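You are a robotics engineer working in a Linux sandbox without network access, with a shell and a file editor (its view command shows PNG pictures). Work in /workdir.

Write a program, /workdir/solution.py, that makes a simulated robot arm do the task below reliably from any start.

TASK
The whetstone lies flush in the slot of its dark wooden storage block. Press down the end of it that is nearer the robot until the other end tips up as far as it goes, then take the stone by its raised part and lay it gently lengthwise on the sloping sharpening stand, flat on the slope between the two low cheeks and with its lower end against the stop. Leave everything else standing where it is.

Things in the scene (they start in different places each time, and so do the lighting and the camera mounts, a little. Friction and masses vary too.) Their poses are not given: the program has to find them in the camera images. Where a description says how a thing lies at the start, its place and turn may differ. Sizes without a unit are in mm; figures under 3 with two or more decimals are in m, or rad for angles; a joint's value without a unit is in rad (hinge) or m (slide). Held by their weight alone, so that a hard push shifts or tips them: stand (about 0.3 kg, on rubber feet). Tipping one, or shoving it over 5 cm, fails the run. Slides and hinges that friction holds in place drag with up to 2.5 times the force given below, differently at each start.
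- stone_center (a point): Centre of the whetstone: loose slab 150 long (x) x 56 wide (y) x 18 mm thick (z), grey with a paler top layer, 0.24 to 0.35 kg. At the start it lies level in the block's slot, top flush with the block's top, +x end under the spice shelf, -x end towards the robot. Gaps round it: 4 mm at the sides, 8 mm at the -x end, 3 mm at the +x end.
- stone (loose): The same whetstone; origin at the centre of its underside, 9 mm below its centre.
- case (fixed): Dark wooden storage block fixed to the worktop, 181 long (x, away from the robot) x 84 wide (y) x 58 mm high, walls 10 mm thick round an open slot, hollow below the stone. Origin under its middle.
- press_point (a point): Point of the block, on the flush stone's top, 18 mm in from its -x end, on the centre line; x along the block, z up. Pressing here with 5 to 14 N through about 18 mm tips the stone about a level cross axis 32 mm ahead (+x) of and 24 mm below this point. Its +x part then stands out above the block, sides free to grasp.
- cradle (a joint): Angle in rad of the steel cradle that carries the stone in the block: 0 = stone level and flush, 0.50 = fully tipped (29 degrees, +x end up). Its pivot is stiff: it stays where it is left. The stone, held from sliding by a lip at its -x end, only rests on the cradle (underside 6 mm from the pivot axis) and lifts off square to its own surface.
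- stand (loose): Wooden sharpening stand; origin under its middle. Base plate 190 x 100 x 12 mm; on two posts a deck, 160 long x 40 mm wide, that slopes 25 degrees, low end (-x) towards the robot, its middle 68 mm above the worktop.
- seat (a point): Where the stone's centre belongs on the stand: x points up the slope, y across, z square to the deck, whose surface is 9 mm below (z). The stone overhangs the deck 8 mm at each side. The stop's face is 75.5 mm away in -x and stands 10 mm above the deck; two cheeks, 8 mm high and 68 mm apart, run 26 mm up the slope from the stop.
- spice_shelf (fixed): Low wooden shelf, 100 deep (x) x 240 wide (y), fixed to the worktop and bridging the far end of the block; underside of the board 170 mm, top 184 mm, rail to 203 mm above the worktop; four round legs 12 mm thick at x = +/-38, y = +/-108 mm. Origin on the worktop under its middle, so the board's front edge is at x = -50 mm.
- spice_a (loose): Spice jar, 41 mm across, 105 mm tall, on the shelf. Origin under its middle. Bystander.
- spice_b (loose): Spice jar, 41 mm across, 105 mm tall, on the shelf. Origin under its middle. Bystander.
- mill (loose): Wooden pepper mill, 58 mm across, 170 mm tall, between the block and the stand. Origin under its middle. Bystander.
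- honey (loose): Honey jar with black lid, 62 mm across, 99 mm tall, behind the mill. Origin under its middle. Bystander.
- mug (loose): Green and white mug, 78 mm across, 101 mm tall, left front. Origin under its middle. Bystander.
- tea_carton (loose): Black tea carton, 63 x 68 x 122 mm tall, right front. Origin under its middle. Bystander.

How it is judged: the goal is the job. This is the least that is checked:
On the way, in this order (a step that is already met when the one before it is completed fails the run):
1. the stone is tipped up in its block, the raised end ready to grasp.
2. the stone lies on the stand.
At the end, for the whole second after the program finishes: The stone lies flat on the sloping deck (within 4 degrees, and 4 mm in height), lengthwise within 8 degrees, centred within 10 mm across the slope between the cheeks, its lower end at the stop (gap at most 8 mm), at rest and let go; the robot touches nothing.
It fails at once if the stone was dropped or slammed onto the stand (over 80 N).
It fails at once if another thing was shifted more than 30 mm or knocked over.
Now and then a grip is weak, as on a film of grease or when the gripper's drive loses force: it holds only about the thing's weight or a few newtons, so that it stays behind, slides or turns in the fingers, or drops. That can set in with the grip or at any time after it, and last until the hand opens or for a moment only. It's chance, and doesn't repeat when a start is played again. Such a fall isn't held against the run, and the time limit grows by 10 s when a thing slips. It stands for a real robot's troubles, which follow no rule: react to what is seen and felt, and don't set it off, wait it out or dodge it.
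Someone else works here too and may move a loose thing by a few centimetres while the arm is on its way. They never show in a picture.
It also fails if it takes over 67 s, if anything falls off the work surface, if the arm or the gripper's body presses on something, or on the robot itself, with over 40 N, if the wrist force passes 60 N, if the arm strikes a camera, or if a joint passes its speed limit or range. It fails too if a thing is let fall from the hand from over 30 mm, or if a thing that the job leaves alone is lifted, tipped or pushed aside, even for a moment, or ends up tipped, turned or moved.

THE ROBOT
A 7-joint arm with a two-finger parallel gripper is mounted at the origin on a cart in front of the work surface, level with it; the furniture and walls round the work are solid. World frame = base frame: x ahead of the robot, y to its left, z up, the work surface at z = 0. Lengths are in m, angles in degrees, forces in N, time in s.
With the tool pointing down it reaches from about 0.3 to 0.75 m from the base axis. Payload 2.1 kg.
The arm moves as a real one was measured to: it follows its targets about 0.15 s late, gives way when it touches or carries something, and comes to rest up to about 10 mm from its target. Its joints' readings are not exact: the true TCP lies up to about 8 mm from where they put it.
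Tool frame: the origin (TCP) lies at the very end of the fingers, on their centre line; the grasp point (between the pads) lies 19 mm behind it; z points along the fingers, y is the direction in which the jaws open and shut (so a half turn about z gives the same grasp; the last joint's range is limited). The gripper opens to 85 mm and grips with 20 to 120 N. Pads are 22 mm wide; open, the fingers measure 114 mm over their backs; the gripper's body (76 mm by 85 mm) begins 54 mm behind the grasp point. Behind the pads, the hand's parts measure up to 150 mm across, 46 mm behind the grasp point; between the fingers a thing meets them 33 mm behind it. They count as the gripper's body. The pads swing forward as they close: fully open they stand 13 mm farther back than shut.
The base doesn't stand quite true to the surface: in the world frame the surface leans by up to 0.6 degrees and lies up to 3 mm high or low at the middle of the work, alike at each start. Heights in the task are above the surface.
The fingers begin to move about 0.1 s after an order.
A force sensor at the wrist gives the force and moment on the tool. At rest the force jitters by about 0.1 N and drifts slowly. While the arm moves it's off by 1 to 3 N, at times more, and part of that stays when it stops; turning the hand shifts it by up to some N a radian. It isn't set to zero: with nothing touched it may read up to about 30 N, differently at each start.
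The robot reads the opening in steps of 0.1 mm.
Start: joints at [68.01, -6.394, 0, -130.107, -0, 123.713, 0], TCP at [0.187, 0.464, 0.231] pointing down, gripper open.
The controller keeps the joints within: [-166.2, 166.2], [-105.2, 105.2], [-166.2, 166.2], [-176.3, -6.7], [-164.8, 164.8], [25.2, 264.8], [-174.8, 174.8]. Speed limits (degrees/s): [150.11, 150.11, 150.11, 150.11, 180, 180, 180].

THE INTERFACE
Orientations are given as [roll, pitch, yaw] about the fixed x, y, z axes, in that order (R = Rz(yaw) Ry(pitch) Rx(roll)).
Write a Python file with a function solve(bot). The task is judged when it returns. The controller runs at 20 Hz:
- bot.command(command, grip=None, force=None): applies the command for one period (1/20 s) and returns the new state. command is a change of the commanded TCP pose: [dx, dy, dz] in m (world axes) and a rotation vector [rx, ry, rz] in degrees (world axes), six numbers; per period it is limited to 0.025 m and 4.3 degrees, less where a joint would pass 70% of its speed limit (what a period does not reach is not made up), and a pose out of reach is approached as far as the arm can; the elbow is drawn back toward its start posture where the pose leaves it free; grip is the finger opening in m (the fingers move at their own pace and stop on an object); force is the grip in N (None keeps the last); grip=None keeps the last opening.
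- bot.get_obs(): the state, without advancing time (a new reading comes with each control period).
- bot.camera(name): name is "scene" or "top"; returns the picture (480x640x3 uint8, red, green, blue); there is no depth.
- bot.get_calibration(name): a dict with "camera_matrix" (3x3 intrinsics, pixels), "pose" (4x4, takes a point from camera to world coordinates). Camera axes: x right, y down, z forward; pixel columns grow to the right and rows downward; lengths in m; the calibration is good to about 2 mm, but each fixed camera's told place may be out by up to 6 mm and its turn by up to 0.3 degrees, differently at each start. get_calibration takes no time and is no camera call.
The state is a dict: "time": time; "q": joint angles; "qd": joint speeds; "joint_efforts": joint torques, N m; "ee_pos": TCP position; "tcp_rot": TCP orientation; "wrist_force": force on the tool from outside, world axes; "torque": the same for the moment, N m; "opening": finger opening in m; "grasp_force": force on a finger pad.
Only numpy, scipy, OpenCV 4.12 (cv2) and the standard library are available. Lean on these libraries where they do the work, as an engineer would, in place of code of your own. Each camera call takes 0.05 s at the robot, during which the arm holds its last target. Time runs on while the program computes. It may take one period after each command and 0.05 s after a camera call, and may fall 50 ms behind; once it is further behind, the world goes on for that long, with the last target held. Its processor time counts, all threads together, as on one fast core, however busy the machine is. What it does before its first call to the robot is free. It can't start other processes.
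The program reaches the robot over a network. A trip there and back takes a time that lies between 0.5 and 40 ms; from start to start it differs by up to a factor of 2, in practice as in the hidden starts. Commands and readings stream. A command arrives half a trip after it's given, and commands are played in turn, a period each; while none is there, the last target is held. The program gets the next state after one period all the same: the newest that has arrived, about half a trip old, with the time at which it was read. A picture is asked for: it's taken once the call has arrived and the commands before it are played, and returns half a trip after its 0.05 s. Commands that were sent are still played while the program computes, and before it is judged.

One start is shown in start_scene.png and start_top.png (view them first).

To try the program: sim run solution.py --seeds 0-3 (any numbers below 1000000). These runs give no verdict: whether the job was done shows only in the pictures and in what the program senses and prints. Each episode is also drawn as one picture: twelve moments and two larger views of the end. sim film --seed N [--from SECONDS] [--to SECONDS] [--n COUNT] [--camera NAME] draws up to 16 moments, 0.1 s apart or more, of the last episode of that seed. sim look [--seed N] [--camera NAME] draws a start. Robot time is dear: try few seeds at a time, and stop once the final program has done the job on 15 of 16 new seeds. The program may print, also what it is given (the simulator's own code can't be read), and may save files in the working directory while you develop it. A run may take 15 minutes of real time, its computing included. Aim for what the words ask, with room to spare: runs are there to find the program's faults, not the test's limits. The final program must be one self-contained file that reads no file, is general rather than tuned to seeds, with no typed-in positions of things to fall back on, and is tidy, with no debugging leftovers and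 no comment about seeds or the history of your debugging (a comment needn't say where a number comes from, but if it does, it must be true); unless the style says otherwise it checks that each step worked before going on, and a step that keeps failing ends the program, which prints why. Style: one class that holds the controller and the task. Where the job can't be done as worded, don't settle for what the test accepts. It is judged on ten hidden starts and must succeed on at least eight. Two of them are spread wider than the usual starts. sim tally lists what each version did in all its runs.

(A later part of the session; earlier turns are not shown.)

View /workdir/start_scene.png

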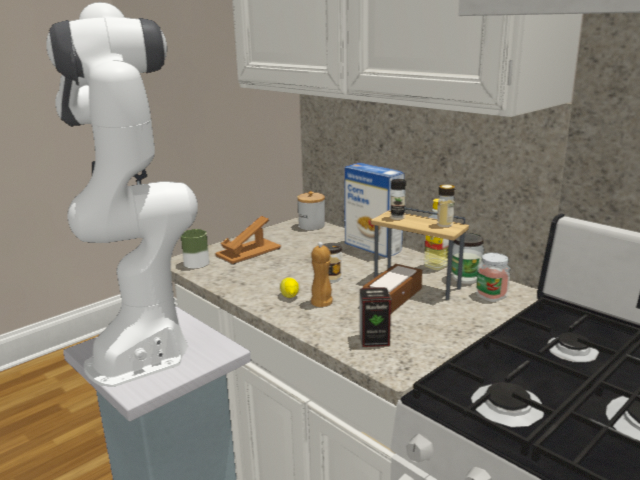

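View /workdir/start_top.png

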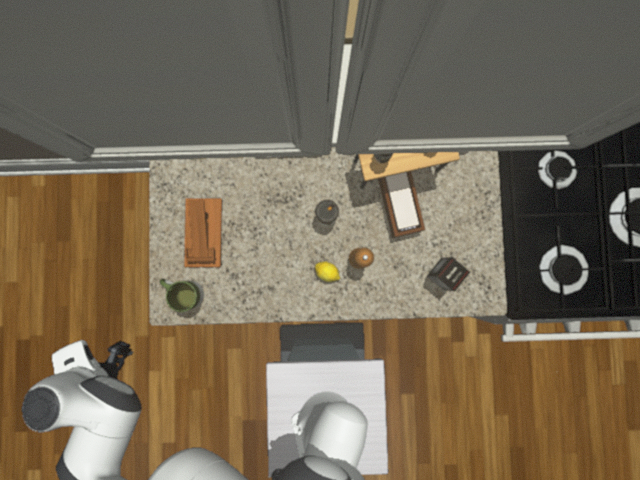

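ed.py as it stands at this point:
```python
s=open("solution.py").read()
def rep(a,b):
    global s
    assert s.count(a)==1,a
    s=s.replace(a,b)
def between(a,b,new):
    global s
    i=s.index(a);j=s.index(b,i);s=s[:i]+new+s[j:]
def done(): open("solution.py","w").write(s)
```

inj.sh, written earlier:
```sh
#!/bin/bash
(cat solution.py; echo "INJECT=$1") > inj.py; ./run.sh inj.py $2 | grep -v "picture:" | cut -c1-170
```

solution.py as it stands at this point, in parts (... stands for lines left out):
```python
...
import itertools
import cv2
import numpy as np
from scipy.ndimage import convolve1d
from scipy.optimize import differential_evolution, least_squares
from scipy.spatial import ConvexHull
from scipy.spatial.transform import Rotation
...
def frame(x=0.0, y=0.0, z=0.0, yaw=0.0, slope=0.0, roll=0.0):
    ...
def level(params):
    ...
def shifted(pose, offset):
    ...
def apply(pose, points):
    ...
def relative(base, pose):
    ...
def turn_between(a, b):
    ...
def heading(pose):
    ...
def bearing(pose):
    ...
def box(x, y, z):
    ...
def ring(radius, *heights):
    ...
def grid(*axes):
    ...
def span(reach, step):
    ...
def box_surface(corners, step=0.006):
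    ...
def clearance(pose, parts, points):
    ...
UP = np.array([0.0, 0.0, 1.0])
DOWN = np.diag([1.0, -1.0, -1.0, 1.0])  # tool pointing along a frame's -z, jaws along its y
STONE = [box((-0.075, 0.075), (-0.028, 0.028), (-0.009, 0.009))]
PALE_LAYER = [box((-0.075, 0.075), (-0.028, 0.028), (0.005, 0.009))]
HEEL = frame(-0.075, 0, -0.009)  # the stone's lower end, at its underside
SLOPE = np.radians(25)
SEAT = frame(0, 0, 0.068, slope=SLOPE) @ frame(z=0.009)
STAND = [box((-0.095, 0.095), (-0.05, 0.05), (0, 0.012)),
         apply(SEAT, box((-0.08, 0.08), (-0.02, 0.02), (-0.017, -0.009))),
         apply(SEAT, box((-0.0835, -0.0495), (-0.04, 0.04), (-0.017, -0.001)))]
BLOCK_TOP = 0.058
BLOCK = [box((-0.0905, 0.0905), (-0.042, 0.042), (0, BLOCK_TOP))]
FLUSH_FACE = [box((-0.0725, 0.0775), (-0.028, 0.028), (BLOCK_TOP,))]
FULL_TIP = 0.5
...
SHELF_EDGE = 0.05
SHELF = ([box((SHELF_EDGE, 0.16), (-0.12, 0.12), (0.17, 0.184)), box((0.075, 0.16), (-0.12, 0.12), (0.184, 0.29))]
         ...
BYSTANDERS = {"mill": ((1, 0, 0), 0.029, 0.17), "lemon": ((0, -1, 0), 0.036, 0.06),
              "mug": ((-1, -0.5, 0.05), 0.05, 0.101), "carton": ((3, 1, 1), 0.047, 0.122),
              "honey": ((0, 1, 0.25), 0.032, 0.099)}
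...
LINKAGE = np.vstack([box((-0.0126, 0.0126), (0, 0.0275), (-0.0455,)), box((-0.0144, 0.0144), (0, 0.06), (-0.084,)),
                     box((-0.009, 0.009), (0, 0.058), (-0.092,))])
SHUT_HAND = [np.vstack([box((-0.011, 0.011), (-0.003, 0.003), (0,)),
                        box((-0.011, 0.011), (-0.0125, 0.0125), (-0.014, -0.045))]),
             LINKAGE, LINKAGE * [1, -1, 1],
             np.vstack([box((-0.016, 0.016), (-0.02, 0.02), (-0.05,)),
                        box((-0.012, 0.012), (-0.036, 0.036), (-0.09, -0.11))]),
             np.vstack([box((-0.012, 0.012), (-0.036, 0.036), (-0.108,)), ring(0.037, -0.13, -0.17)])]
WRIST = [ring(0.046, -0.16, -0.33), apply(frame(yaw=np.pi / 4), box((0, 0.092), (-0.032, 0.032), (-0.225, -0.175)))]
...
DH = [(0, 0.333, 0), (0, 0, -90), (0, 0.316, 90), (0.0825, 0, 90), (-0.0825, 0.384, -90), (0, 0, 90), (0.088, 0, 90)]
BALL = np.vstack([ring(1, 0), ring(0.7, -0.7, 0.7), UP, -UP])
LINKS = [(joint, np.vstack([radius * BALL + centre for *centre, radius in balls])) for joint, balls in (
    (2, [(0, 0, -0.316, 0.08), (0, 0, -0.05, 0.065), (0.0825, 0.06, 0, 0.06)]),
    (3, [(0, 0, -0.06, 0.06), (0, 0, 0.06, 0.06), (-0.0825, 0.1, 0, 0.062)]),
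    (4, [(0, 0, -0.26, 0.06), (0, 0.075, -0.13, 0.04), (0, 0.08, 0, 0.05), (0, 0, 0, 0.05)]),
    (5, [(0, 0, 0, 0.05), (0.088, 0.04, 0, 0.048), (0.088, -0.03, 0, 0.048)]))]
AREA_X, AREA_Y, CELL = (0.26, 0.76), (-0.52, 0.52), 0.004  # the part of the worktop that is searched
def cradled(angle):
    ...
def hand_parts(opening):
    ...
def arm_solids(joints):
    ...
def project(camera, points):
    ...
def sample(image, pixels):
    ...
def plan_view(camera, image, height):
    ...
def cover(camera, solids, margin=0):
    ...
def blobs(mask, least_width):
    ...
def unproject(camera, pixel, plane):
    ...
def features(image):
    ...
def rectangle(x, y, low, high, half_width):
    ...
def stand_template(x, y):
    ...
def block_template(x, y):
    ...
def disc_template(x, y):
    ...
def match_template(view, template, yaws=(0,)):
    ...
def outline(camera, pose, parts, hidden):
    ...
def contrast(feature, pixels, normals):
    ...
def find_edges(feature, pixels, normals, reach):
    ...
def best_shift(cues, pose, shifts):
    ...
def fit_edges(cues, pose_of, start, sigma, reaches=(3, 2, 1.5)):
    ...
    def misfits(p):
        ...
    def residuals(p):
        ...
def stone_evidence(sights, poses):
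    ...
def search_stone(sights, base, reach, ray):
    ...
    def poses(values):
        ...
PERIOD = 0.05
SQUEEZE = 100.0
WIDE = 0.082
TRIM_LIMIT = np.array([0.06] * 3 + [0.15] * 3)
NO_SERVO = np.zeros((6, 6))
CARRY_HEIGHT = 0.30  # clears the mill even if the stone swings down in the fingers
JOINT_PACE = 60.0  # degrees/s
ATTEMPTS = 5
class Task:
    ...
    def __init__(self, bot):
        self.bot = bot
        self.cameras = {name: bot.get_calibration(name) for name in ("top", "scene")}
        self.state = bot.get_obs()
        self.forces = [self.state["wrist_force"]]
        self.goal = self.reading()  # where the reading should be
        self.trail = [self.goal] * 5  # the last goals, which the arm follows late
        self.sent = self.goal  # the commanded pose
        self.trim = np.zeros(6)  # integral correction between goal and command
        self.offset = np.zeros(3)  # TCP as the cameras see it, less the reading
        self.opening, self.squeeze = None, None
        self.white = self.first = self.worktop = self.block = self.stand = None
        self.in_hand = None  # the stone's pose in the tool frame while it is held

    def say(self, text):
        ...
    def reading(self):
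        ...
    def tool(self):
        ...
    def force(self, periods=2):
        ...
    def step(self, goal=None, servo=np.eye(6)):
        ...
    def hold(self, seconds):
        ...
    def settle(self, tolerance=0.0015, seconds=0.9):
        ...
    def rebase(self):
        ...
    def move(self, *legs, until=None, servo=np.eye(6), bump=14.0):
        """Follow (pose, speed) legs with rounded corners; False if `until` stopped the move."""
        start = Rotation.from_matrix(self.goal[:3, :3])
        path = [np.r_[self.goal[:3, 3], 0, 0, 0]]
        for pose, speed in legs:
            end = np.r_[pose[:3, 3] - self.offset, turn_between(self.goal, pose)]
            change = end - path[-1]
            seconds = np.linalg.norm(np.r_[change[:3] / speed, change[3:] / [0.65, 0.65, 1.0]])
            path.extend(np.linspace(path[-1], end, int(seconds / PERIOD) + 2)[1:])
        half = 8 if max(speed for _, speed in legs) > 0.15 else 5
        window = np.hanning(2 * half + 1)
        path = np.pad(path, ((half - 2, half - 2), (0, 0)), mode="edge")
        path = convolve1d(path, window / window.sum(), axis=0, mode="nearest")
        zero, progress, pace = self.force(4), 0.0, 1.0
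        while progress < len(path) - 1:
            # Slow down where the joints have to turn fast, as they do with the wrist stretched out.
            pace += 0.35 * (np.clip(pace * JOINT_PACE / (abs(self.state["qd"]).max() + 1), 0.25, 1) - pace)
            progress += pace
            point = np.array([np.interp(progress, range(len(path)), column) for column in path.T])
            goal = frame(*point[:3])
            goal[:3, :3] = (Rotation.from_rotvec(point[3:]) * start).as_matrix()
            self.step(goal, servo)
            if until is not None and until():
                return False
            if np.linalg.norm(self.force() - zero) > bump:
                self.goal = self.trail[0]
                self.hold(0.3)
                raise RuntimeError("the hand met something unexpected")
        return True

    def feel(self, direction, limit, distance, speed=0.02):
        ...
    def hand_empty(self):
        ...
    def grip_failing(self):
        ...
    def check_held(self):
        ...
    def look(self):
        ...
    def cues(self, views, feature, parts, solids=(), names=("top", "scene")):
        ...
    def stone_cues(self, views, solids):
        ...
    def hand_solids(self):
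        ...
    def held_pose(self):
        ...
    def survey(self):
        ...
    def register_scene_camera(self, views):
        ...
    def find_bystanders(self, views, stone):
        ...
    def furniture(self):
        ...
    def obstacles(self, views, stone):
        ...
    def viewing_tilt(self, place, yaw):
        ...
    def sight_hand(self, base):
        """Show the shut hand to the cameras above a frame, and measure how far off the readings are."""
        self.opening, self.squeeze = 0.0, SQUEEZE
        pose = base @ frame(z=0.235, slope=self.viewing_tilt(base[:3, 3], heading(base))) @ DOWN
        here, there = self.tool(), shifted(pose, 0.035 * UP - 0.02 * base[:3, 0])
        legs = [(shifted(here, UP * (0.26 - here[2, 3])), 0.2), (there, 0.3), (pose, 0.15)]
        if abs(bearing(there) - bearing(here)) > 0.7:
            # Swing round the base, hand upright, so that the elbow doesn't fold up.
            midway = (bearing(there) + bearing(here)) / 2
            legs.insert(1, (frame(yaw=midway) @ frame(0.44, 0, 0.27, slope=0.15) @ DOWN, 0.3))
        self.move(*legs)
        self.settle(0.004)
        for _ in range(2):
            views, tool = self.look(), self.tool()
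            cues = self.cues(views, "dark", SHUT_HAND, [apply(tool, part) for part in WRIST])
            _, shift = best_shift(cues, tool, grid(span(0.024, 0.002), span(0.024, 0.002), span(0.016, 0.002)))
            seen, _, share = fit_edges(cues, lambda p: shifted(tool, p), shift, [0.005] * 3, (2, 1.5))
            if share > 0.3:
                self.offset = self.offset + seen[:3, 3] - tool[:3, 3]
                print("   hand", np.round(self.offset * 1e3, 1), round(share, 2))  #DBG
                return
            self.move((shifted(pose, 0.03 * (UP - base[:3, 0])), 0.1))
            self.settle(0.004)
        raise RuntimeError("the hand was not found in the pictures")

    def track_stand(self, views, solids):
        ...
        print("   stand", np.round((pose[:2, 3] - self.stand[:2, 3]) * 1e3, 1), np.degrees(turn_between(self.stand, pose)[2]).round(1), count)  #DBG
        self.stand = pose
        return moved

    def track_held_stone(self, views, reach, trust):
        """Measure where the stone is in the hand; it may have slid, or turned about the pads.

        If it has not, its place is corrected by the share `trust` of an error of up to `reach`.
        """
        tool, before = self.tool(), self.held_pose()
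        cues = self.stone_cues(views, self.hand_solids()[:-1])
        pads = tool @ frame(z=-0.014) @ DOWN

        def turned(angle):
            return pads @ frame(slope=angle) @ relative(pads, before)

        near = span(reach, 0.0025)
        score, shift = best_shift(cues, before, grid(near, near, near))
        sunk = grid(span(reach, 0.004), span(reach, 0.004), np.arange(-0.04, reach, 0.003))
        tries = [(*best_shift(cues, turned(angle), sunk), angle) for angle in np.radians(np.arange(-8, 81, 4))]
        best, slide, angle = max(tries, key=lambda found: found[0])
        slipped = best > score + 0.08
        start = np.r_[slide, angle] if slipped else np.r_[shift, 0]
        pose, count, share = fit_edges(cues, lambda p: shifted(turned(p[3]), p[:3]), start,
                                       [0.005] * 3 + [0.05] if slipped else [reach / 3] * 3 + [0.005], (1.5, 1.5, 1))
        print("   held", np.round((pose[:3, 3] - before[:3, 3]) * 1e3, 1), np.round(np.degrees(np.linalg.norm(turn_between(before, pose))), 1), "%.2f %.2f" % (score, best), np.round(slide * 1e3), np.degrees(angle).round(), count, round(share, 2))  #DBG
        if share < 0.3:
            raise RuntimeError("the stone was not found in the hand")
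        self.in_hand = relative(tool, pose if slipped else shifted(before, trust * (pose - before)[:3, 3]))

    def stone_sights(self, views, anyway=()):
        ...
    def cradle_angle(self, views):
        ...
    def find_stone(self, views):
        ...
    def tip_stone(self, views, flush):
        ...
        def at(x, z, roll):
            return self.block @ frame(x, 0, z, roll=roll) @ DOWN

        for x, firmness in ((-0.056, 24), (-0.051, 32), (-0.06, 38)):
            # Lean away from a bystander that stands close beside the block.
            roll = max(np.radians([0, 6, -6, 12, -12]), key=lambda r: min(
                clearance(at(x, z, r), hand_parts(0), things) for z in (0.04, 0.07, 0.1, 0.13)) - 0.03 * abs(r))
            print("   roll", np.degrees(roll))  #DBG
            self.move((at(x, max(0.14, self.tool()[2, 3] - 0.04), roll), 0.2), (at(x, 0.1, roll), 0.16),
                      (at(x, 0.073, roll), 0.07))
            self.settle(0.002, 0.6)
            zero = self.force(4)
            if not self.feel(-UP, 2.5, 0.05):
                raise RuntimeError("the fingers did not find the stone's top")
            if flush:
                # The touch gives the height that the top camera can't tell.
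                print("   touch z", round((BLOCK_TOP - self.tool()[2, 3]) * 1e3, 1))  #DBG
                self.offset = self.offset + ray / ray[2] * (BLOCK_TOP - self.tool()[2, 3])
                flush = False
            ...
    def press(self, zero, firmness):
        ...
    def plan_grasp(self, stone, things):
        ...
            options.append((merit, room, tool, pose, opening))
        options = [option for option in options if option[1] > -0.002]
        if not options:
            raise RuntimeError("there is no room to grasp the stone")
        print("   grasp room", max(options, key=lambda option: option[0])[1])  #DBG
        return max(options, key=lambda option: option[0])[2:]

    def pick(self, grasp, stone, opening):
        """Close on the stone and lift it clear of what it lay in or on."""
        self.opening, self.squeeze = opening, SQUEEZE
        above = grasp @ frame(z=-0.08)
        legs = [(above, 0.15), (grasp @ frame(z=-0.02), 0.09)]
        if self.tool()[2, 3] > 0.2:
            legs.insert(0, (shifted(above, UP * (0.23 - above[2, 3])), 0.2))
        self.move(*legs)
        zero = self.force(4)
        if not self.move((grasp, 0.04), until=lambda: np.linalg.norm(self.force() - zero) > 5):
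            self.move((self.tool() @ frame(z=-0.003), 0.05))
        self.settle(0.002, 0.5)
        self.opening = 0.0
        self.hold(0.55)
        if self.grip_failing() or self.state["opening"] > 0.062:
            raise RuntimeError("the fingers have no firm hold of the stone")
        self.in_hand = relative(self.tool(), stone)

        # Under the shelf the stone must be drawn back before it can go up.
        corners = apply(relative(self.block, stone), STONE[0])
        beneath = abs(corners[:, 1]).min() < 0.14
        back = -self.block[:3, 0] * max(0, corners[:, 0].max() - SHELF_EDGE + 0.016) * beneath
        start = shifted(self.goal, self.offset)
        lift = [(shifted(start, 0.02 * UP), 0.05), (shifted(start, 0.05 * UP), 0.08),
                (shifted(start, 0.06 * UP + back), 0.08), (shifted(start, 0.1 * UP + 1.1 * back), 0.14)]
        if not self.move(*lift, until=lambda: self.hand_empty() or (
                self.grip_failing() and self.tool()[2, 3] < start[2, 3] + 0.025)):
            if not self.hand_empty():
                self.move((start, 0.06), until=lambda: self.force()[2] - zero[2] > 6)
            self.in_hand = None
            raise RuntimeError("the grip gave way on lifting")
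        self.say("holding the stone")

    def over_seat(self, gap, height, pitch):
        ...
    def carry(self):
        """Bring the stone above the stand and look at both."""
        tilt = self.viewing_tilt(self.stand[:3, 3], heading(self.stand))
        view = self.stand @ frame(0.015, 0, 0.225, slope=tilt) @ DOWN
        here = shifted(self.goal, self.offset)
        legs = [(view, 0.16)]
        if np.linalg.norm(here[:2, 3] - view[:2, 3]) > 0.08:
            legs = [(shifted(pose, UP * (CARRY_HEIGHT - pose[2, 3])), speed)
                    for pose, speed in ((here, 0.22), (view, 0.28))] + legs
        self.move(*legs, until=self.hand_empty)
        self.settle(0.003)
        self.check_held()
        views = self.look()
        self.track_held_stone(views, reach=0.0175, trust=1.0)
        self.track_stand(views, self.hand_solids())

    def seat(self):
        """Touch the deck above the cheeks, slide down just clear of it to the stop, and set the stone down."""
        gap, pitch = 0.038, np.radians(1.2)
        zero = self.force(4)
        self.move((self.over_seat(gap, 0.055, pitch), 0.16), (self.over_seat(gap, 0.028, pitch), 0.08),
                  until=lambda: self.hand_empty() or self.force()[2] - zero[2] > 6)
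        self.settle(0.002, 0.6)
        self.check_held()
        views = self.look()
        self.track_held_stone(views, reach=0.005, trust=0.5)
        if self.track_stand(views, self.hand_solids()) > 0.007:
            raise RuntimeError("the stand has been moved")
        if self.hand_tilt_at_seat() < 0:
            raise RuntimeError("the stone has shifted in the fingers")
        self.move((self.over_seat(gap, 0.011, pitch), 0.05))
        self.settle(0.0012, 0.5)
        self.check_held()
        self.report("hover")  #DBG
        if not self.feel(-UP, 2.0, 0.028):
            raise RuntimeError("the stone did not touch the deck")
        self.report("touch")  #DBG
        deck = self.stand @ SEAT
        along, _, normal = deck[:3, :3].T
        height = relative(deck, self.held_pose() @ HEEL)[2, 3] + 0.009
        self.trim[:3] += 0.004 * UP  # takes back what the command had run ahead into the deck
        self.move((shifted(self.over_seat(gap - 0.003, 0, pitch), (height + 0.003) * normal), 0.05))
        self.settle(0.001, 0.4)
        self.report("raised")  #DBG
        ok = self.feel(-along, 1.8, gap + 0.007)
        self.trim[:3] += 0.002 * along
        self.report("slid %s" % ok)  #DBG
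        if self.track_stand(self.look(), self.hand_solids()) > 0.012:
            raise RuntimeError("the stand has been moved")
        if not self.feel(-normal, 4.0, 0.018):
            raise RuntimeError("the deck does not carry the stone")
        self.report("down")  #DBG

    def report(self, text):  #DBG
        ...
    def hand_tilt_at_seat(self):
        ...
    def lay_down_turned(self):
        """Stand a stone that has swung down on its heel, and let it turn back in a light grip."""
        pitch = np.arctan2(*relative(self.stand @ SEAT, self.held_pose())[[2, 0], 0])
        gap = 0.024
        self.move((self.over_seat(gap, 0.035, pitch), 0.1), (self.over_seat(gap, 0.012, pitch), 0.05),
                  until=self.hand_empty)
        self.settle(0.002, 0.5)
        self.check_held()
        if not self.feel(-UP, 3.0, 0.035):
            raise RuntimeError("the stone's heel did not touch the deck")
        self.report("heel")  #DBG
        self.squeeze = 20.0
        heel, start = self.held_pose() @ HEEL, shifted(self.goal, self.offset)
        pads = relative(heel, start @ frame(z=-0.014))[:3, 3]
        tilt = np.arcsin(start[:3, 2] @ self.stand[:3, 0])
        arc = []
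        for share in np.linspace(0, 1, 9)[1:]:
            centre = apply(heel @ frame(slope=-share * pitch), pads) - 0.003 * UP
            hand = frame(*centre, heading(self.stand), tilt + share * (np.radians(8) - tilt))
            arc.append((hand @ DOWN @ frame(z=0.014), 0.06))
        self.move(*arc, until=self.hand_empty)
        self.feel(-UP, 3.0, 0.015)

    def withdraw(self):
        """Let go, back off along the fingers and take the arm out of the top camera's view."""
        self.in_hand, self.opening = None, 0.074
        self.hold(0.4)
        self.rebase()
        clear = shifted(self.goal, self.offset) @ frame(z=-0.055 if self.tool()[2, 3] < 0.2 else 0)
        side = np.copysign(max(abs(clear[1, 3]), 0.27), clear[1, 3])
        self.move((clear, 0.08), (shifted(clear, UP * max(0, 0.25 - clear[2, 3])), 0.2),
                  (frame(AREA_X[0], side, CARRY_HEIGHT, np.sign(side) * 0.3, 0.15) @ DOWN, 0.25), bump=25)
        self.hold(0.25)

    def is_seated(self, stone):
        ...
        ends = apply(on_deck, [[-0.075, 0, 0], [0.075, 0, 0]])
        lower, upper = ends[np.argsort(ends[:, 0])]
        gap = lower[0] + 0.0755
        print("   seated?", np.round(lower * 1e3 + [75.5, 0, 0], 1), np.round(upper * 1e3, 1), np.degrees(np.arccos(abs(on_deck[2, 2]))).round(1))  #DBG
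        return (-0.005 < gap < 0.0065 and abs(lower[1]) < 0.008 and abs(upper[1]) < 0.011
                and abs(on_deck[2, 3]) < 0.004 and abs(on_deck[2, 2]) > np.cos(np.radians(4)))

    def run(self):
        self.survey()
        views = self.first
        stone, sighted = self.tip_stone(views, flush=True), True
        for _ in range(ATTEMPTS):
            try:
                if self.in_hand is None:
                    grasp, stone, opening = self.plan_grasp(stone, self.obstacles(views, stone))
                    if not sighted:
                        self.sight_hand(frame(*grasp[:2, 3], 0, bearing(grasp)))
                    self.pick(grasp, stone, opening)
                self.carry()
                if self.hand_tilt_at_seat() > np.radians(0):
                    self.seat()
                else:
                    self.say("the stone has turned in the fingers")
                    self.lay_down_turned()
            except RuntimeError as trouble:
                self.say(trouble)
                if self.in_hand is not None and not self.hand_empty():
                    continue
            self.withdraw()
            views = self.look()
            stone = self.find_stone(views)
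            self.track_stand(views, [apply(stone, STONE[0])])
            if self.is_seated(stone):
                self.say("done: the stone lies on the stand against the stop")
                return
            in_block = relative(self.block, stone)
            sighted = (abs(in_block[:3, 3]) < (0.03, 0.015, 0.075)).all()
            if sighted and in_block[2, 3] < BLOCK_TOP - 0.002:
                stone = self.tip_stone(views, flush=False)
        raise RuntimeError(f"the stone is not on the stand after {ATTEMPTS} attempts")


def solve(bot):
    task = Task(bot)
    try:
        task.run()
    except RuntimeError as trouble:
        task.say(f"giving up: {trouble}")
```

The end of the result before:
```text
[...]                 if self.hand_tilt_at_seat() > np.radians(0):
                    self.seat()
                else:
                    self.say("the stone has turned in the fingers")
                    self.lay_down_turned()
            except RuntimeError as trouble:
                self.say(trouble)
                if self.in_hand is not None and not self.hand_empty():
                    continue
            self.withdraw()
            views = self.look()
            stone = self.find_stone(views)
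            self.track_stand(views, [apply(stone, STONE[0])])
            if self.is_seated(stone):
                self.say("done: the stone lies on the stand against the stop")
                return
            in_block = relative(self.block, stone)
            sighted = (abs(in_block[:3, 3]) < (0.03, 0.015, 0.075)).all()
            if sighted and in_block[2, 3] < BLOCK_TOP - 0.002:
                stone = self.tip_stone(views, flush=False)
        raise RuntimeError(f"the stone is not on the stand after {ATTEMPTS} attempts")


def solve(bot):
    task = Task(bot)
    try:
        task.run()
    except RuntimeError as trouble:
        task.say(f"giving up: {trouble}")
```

```bash
cd /workdir; python3 - <<'E'
from ed import *
rep('''        zero, progress, pace = self.force(4), 0.0, 1.0
''','''        zero, progress, pace, passed = self.force(4), 0.0, 1.0, []
''')
rep('''            self.step(goal, servo)
            if until''','''            passed.append((self.goal, self.trim.copy()))
            self.step(goal, servo)
            if until''')
rep('''                self.goal = self.trail[0]
                self.hold(0.3)
''','''                for goal, self.trim in passed[:-13:-2]:
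                    self.step(goal, NO_SERVO)
                self.hold(0.4)
''')
rep('''        self.opening, self.squeeze = None, None
''','''        self.sighted_at = None  # where that was last measured
        self.sight_error = np.zeros(3)  # what touch has shown a sighting of the hand to be out by
        self.opening, self.squeeze = None, None
''')
rep('''                self.offset = self.offset + seen[:3, 3] - tool[:3, 3]
''','''                self.offset = self.offset + seen[:3, 3] - tool[:3, 3] + self.sight_error
                self.sighted_at = seen[:2, 3]
''')
rep('''                self.offset = self.offset + ray / ray[2] * (BLOCK_TOP - self.tool()[2, 3])
''','''                self.sight_error = ray / ray[2] * (BLOCK_TOP - self.tool()[2, 3])
                self.offset = self.offset + self.sight_error
''')
rep('''        If it has not, its place is corrected by the share `trust` of an error of up to `reach`.
''','''        If it has not, an error of up to `reach` is put down to the readings, by the share `trust`.
''')
rep('''        self.in_hand = relative(tool, pose if slipped else shifted(before, trust * (pose - before)[:3, 3]))
''','''        if slipped:
            self.in_hand = relative(tool, pose)
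        else:
            self.offset = self.offset + trust * (pose - before)[:3, 3]
            self.sighted_at = tool[:2, 3]
''')
between('''        self.opening = 0.0
        self.hold(0.55)''','''        # Under the shelf''','''        self.close_fingers(opening)
        # The jaws centre the stone and square it up; only its place and slope between them are kept.
        seen = relative(self.tool() @ DOWN, stone)
        self.in_hand = DOWN @ frame(seen[0, 3], 0, seen[2, 3], slope=np.arcsin(seen[2, 0]))

''')
rep('''    def pick(self''','''    def close_fingers(self, opening):
        for _ in range(2):
            self.opening = 0.0
            self.hold(0.55)
            if not self.grip_failing() and self.state["opening"] < 0.062:
                return
            self.opening = opening
            self.hold(0.6)
        raise RuntimeError("the fingers have no firm hold of the stone")

    def pick(self''')
between('''        if not self.move(*lift''','''        self.say("holding''','''
        def going_wrong():
            low = self.tool()[2, 3] < start[2, 3] + 0.04
            return self.hand_empty() or (low and self.grip_failing()) or np.linalg.norm(self.force() - zero) > 20

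        if not self.move(*lift, until=going_wrong, bump=np.inf):
            if not self.hand_empty():
                way_back = [(pose, 0.06) for pose, _ in lift[::-1] if pose[2, 3] < self.tool()[2, 3]]
                self.move(*way_back, (start, 0.06), until=lambda: self.force()[2] - zero[2] > 6, bump=np.inf)
            self.in_hand = None
            raise RuntimeError("the stone did not come up with the hand")
''')
between('''        self.squeeze = 20.0
''','''    def withdraw''','''        self.opening, self.squeeze = 0.0555, 20.0  # the drive locks: it must be backed off to ease the grip
        heel, start = self.held_pose() @ HEEL, shifted(self.goal, self.offset)
        pads = relative(heel, start @ frame(z=-0.014))[:3, 3]
        tilt, sink = np.arcsin(start[:3, 2] @ self.stand[:3, 0]), 0.0
        for share in np.clip(np.arange(-0.1, 1.3, 0.02), 0, 1):
            load = self.force()[2] - zero[2]
            if load > 25:
                break
            sink = np.clip(sink + 0.0002 * (6 + 3 * share - load), -0.015, 0.025)
            centre = apply(heel @ frame(slope=-share * pitch), pads) - sink * UP - self.offset
            hand = frame(*centre, heading(self.stand), tilt + share * (np.radians(8) - tilt))
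            self.step(hand @ DOWN @ frame(z=0.014), NO_SERVO)
        self.goal = shifted(self.goal, 0.003 * UP)

''')
rep('''        self.check_held()
        if not self.feel(-UP, 3.0, 0.035):''','''        self.check_held()
        zero = self.force(4)
        if not self.feel(-UP, 3.0, 0.035):''')
between("    def run(self):","def solve(bot)",'''    def is_sunk_in_block(self, stone):
        in_block = relative(self.block, stone)
        return (abs(in_block[:3, 3]) < (0.03, 0.012, BLOCK_TOP)).all() and abs(in_block[2, 0]) < 0.38

    def take_and_lay(self, stone, views):
        """One attempt, from wherever the stone lies or from the hand."""
        if self.in_hand is None:
            grasp, stone, opening = self.plan_grasp(stone, self.obstacles(views, stone))
            if np.linalg.norm(grasp[:2, 3] - self.sighted_at) > 0.1:
                self.sight_hand(frame(*grasp[:2, 3], 0, bearing(grasp)))
            self.pick(grasp, stone, opening)
        self.carry()
        if self.hand_tilt_at_seat() > 0:
            self.seat()
        else:
            self.say("the stone has turned in the fingers")
            self.lay_down_turned()

    def run(self):
        self.survey()
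        views = self.first
        stone = self.tip_stone(views, flush=True)
        for _ in range(ATTEMPTS):
            try:
                self.take_and_lay(stone, views)
            except RuntimeError as trouble:
                self.say(trouble)
                if self.in_hand is not None and not self.hand_empty():
                    continue
            self.withdraw()
            views = self.look()
            stone = self.find_stone(views)
            self.track_stand(views, [apply(stone, STONE[0])])
            if self.is_seated(stone):
                self.say("done: the stone lies on the stand against the stop")
                return
            self.say("the stone is not in its seat yet")
            if self.is_sunk_in_block(stone):
                stone = self.tip_stone(views, flush=False)
        raise RuntimeError(f"the stone is not in its seat after {ATTEMPTS} attempts")


''')
done()
s=open("rec.txt").read()
s=s.replace("except Exception: print(_tb.format_exc())","except BaseException: print(_tb.format_exc()[-600:])")
s=s.replace('''    r=_Rec(bot)
''','''    r=_Rec(bot);cal={n:bot.get_calibration(n) for n in("top","scene")}
''').replace('''    cal={n:bot.get_calibration(n) for n in("top","scene")}
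    k=''','''    k=''')
open("rec.txt","w").write(s)
E
sed -i 's/grep -v "picture:"/grep -v -e "picture:" -e "option" -e "(no)" -e "   cradle" -e felt -e roll/' inj.sh
./inj.sh '{"41092":(1.6,99,.0562),"02541":(5.6,.25,.0561),"12360":(3.4,.25,.0561),"90682":(3.6,99,.0562)}' 1,3,5,6
```

```text
seed 1: stopped at 47.75 s: the arm or the gripper's body pressed on something with over 40 N (arm wrist2 on upper_l0_c9) (47.75 s, 3.62 s of it while the program compute
  peaks (forces smoothed over 0.04 s; joint_speed as a share of its limit): {'wrist_N': 25.69, 'joint_speed': 0.67}
  printed:
       hand [-9.   4.  -4.3] 0.7
       touch z -3.3
       press [-68.4   0.7  38.2] 14.3 [ 0.4 -1.8 24.6]
     11.2 s  pressed; the stone is tipped by 30 degrees
       grasp room 0.009588658386092588
     17.8 s  holding the stone
       [injection 17.3-18.0]
     19.2 s  the stone slipped out of the fingers
       in cradle 0.66 [ 4. -2.  0.]
       stand [ 0.1 -0.2] 0.5 194
       seated? [-51.3 552.   48.5] [  2.2 599.6 -11.6] 25.0
     21.8 s  the stone is not in its seat yet
       grasp room 0.0035610545041015323
     29.1 s  holding the stone
       held [-2.8  4.4 11. ] 0.1 0.57 0.64 [ 8.  4. -4.] 12.0 81 0.49
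       stand [-0.7 -1. ] -0.2 133
     37.4 s  the stone slipped out of the fingers
       in cradle 0.28 [-15.   4.   0.]
       stand [0.6 1.5] -0.1 169
       seated? [ 30.8 100.8 -53.7] [  90.9  113.1 -116.8] 25.0
     41.4 s  the stone is not in its seat yet
       grasp room 0.009386688295704035
       hand [-11.1   8.6  -3.3] 0.73
    workdir/dev.py", line 511, in move
        self.step(goal, servo)
        ~~~~~~~~~^^^^^^^^^^^^^
      File "/workdir/dev.py", line 467, in step
        self.state = self.bot.command(np.r_[travel, np.degrees(turn)], grip=self.opening, force=self.squeeze)
                     ~~~~~~~~~~~~~~~~^^^^^^^^^^^^^^^^^^^^^^^^^^^^^^^^^^^^^^^^^^^^^^^^^^^^^^^^^^^^^^^^^^^^^^^^
      File "/workdir/dev.py", line 1079, in command
        o=s.b.command(c,grip=grip,force=force); s.log.append((np.array(c),grip,force,o)); return o
    Over: ended
    
    KEY 41092
seed 3: ran (60.1 s, 3.52 s of it while the program computed)
  peaks (forces smoothed over 0.04 s; joint_speed as a share of its limit): {'wrist_N': 28.83, 'joint_speed': 0.63}; upsets: ['stand was moved 25 mm at 20.3 s']
  printed:
       hand [-6.7 -6.9 -3.2] 0.77
       touch z -2.8
       press [-68.6   1.2  40.6] 18.7 [-0.  -2.  28.4]
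     11.3 s  pressed; the stone is tipped by 31 degrees
       grasp room 0.009649059816982932
     17.7 s  holding the stone
       [injection 21.2-21.4]
       held [ 34.6   0.1 -21.3] 50.9 0.45 0.77 [ 8.  8. -7.] 52.0 82 0.81
       stand [-13.4  20.7] 0.1 147
     22.0 s  the stone has turned in the fingers
     25.3 s  heel [30.3 -2.   3.1] [ -0.3 -66.1   0.1]
       in cradle 0.28 [ 2.  4. -0.]
       stand [0.8 0. ] -0.3 115
       seated? [23.8 -7.4  0.4] [98.2 -3.   0.9] 0.2
     32.9 s  the stone is not in its seat yet
       grasp room 0.015719398874976066
       hand [-4.8 -3.5 -5. ] 0.71
     43.3 s  holding the stone
       held [ 0.1 -0.4  1. ] 0.0 0.76 0.75 [ 0.  0. -1.] 0.0 95 0.72
       stand [-0.  -0.6] 0.2 133
       held [ 0.2 -0.3 -1.2] 0.1 0.87 0.87 [ 0.  0. -4.] 0.0 112 0.92
       stand [0.  0.6] 0.5 77
     49.0 s  hover [43.  -0.7  7.4] [-0.1 -1.4  0. ]
     49.9 s  touch [37.5 -1.3 -0.4] [-0.1 -1.1  0.5]
     50.7 s  raised [37.6 -1.2 -0.3] [-0.1 -1.4 -0. ]
     52.9 s  slid True [-0.7 -0.1  3.9] [-0.1 -1.5  0.1]
       stand [-1.7 -0. ] -0.4 87
     54.1 s  down [-0.1 -1.3 -0.8] [-0.2 -1.3  0.5]
       in cradle 0.28 [ 3.  4. -0.]
       stand [0.1 0.2] -0.5 141
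       seated? [ 1.3 -0.8  0.7] [75.8 -0.4  0.6] 0.1
     58.3 s  done: the stone lies on the stand against the stop
    KEY 02541
seed 5: ran (60.77 s, 4.61 s of it while the program computed)
  peaks (forces smoothed over 0.04 s; joint_speed as a share of its limit): {'wrist_N': 25.24, 'joint_speed': 0.64}
  printed:
       hand [-4.8 -5.2 -4.6] 0.74
       touch z -2.2
       press [-69.3   0.7  39.7] 11.8 [ 3.6 -0.4 24.1]
     11.2 s  pressed; the stone is tipped by 28 degrees
       grasp room 0.009649059816982905
     17.6 s  holding the stone
       [injection 19.0-19.3]
       held [ 36.9   2.3 -17.4] 58.9 0.32 0.80 [ 4.  8. -4.] 60.0 74 0.77
       stand [-1.  -1.2] 0.2 137
     22.4 s  the stone has turned in the fingers
     26.0 s  heel [28.8 -2.9  5.3] [ -0.1 -74.    0.8]
       in cradle 0.28 [1. 4. 0.]
       stand [ 1.3 -0.3] -0.5 99
       seated? [ 21.8 -11.5   0.7] [95.9 -1.2  1.2] 0.2
     33.4 s  the stone is not in its seat yet
       grasp room 0.014250222169075781
       hand [-7.1  3.  -6.6] 0.6
     43.8 s  holding the stone
       held [-3.2  1.   1.7] 0.1 0.76 0.77 [ 0.  0. -1.] -4.0 97 0.68
       stand [-0.8 -0.4] 0.3 99
       held [ 2.3 -1.5 -0.6] 0.0 0.89 0.87 [ 4.  0. -4.] 0.0 120 0.93
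       stand [0.9 1.2] 0.9 62
     49.8 s  hover [43.1 -0.7  7.5] [-0.  -1.4  0.1]
     50.5 s  touch [38.3 -0.4  2.2] [ 0.1 -1.2  0.3]
     51.3 s  raised [37.9 -1.2  2.2] [-0.1 -1.4 -0. ]
     53.7 s  slid True [-5.4 -1.7  8. ] [-0.2 -1.5  0.8]
       stand [-4.4  0.5] -0.9 65
     54.7 s  down [-3.8 -2.3  1.8] [ 0.3 -1.1  1.1]
       in cradle 0.28 [3. 4. 0.]
       stand [-0.9 -1. ] 0.2 123
       seated? [0.5 1.  1. ] [75.   1.4  0.3] 0.4
     58.7 s  done: the stone lies on the stand against the stop
    KEY 12360
seed 6: ran (54.73 s, 3.41 s of it while the program computed)
  peaks (forces smoothed over 0.04 s; joint_speed as a share of its limit): {'wrist_N': 29.89, 'joint_speed': 0.68}
  printed:
       hand [-6.3 -0.7 -0.8] 0.73
       touch z -2.9
       press [-71.9  -0.5  38.7] 15.9 [ 2.9  0.4 25.6]
     13.1 s  pressed; the stone is tipped by 29 degrees
       grasp room 0.007878849684590697
     19.5 s  holding the stone
       [injection 20.9-21.3]
     22.4 s  the stone slipped out of the fingers
       in cradle 0.25 [ 4. -4.  0.]
       stand [0.  0.3] 0.0 182
       seated? [ -25.4 -223.9  -27. ] [  33.2 -248.8  -89.4] 25.0
     25.2 s  the stone is not in its seat yet
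       grasp room 0.03
       hand [-6.5 -4.  -5.8] 0.82
     35.5 s  holding the stone
       held [ 4.2  2.6 -5. ] 0.2 0.67 0.63 [ 4.  0. -1.] 4.0 99 0.78
       stand [0.2 1.4] -0.0 137
       held [-1.5 -2.  -0.1] 0.2 0.70 0.70 [0. 0. 2.] 4.0 103 0.84
       stand [-0.5 -0. ] 0.3 87
     44.0 s  hover [42.9 -0.1  9.8] [ 0.2 -1.4  0.1]
     45.0 s  touch [37.8 -0.2 -2.3] [ 0.  -1.3  0.2]
     45.8 s  raised [37.7  2.4 -1.3] [-0.1 -1.4 -0.3]
     47.8 s  slid True [ 0.2 -0.2  0.7] [-0.  -1.5 -0. ]
       stand [-0.6  0.3] -0.1 82
     49.0 s  down [-1.1 -2.8 -1.8] [ 0.1 -1.4 -0.2]
       in cradle 0.25 [ 4. -3. -0.]
       stand [-1.5  0. ] 0.6 118
       seated? [ 1.4 -5.4 -0.6] [75.8 -1.5 -0.5] 0.4
     52.8 s  done: the stone lies on the stand against the stop
    KEY 90682
4 run
```

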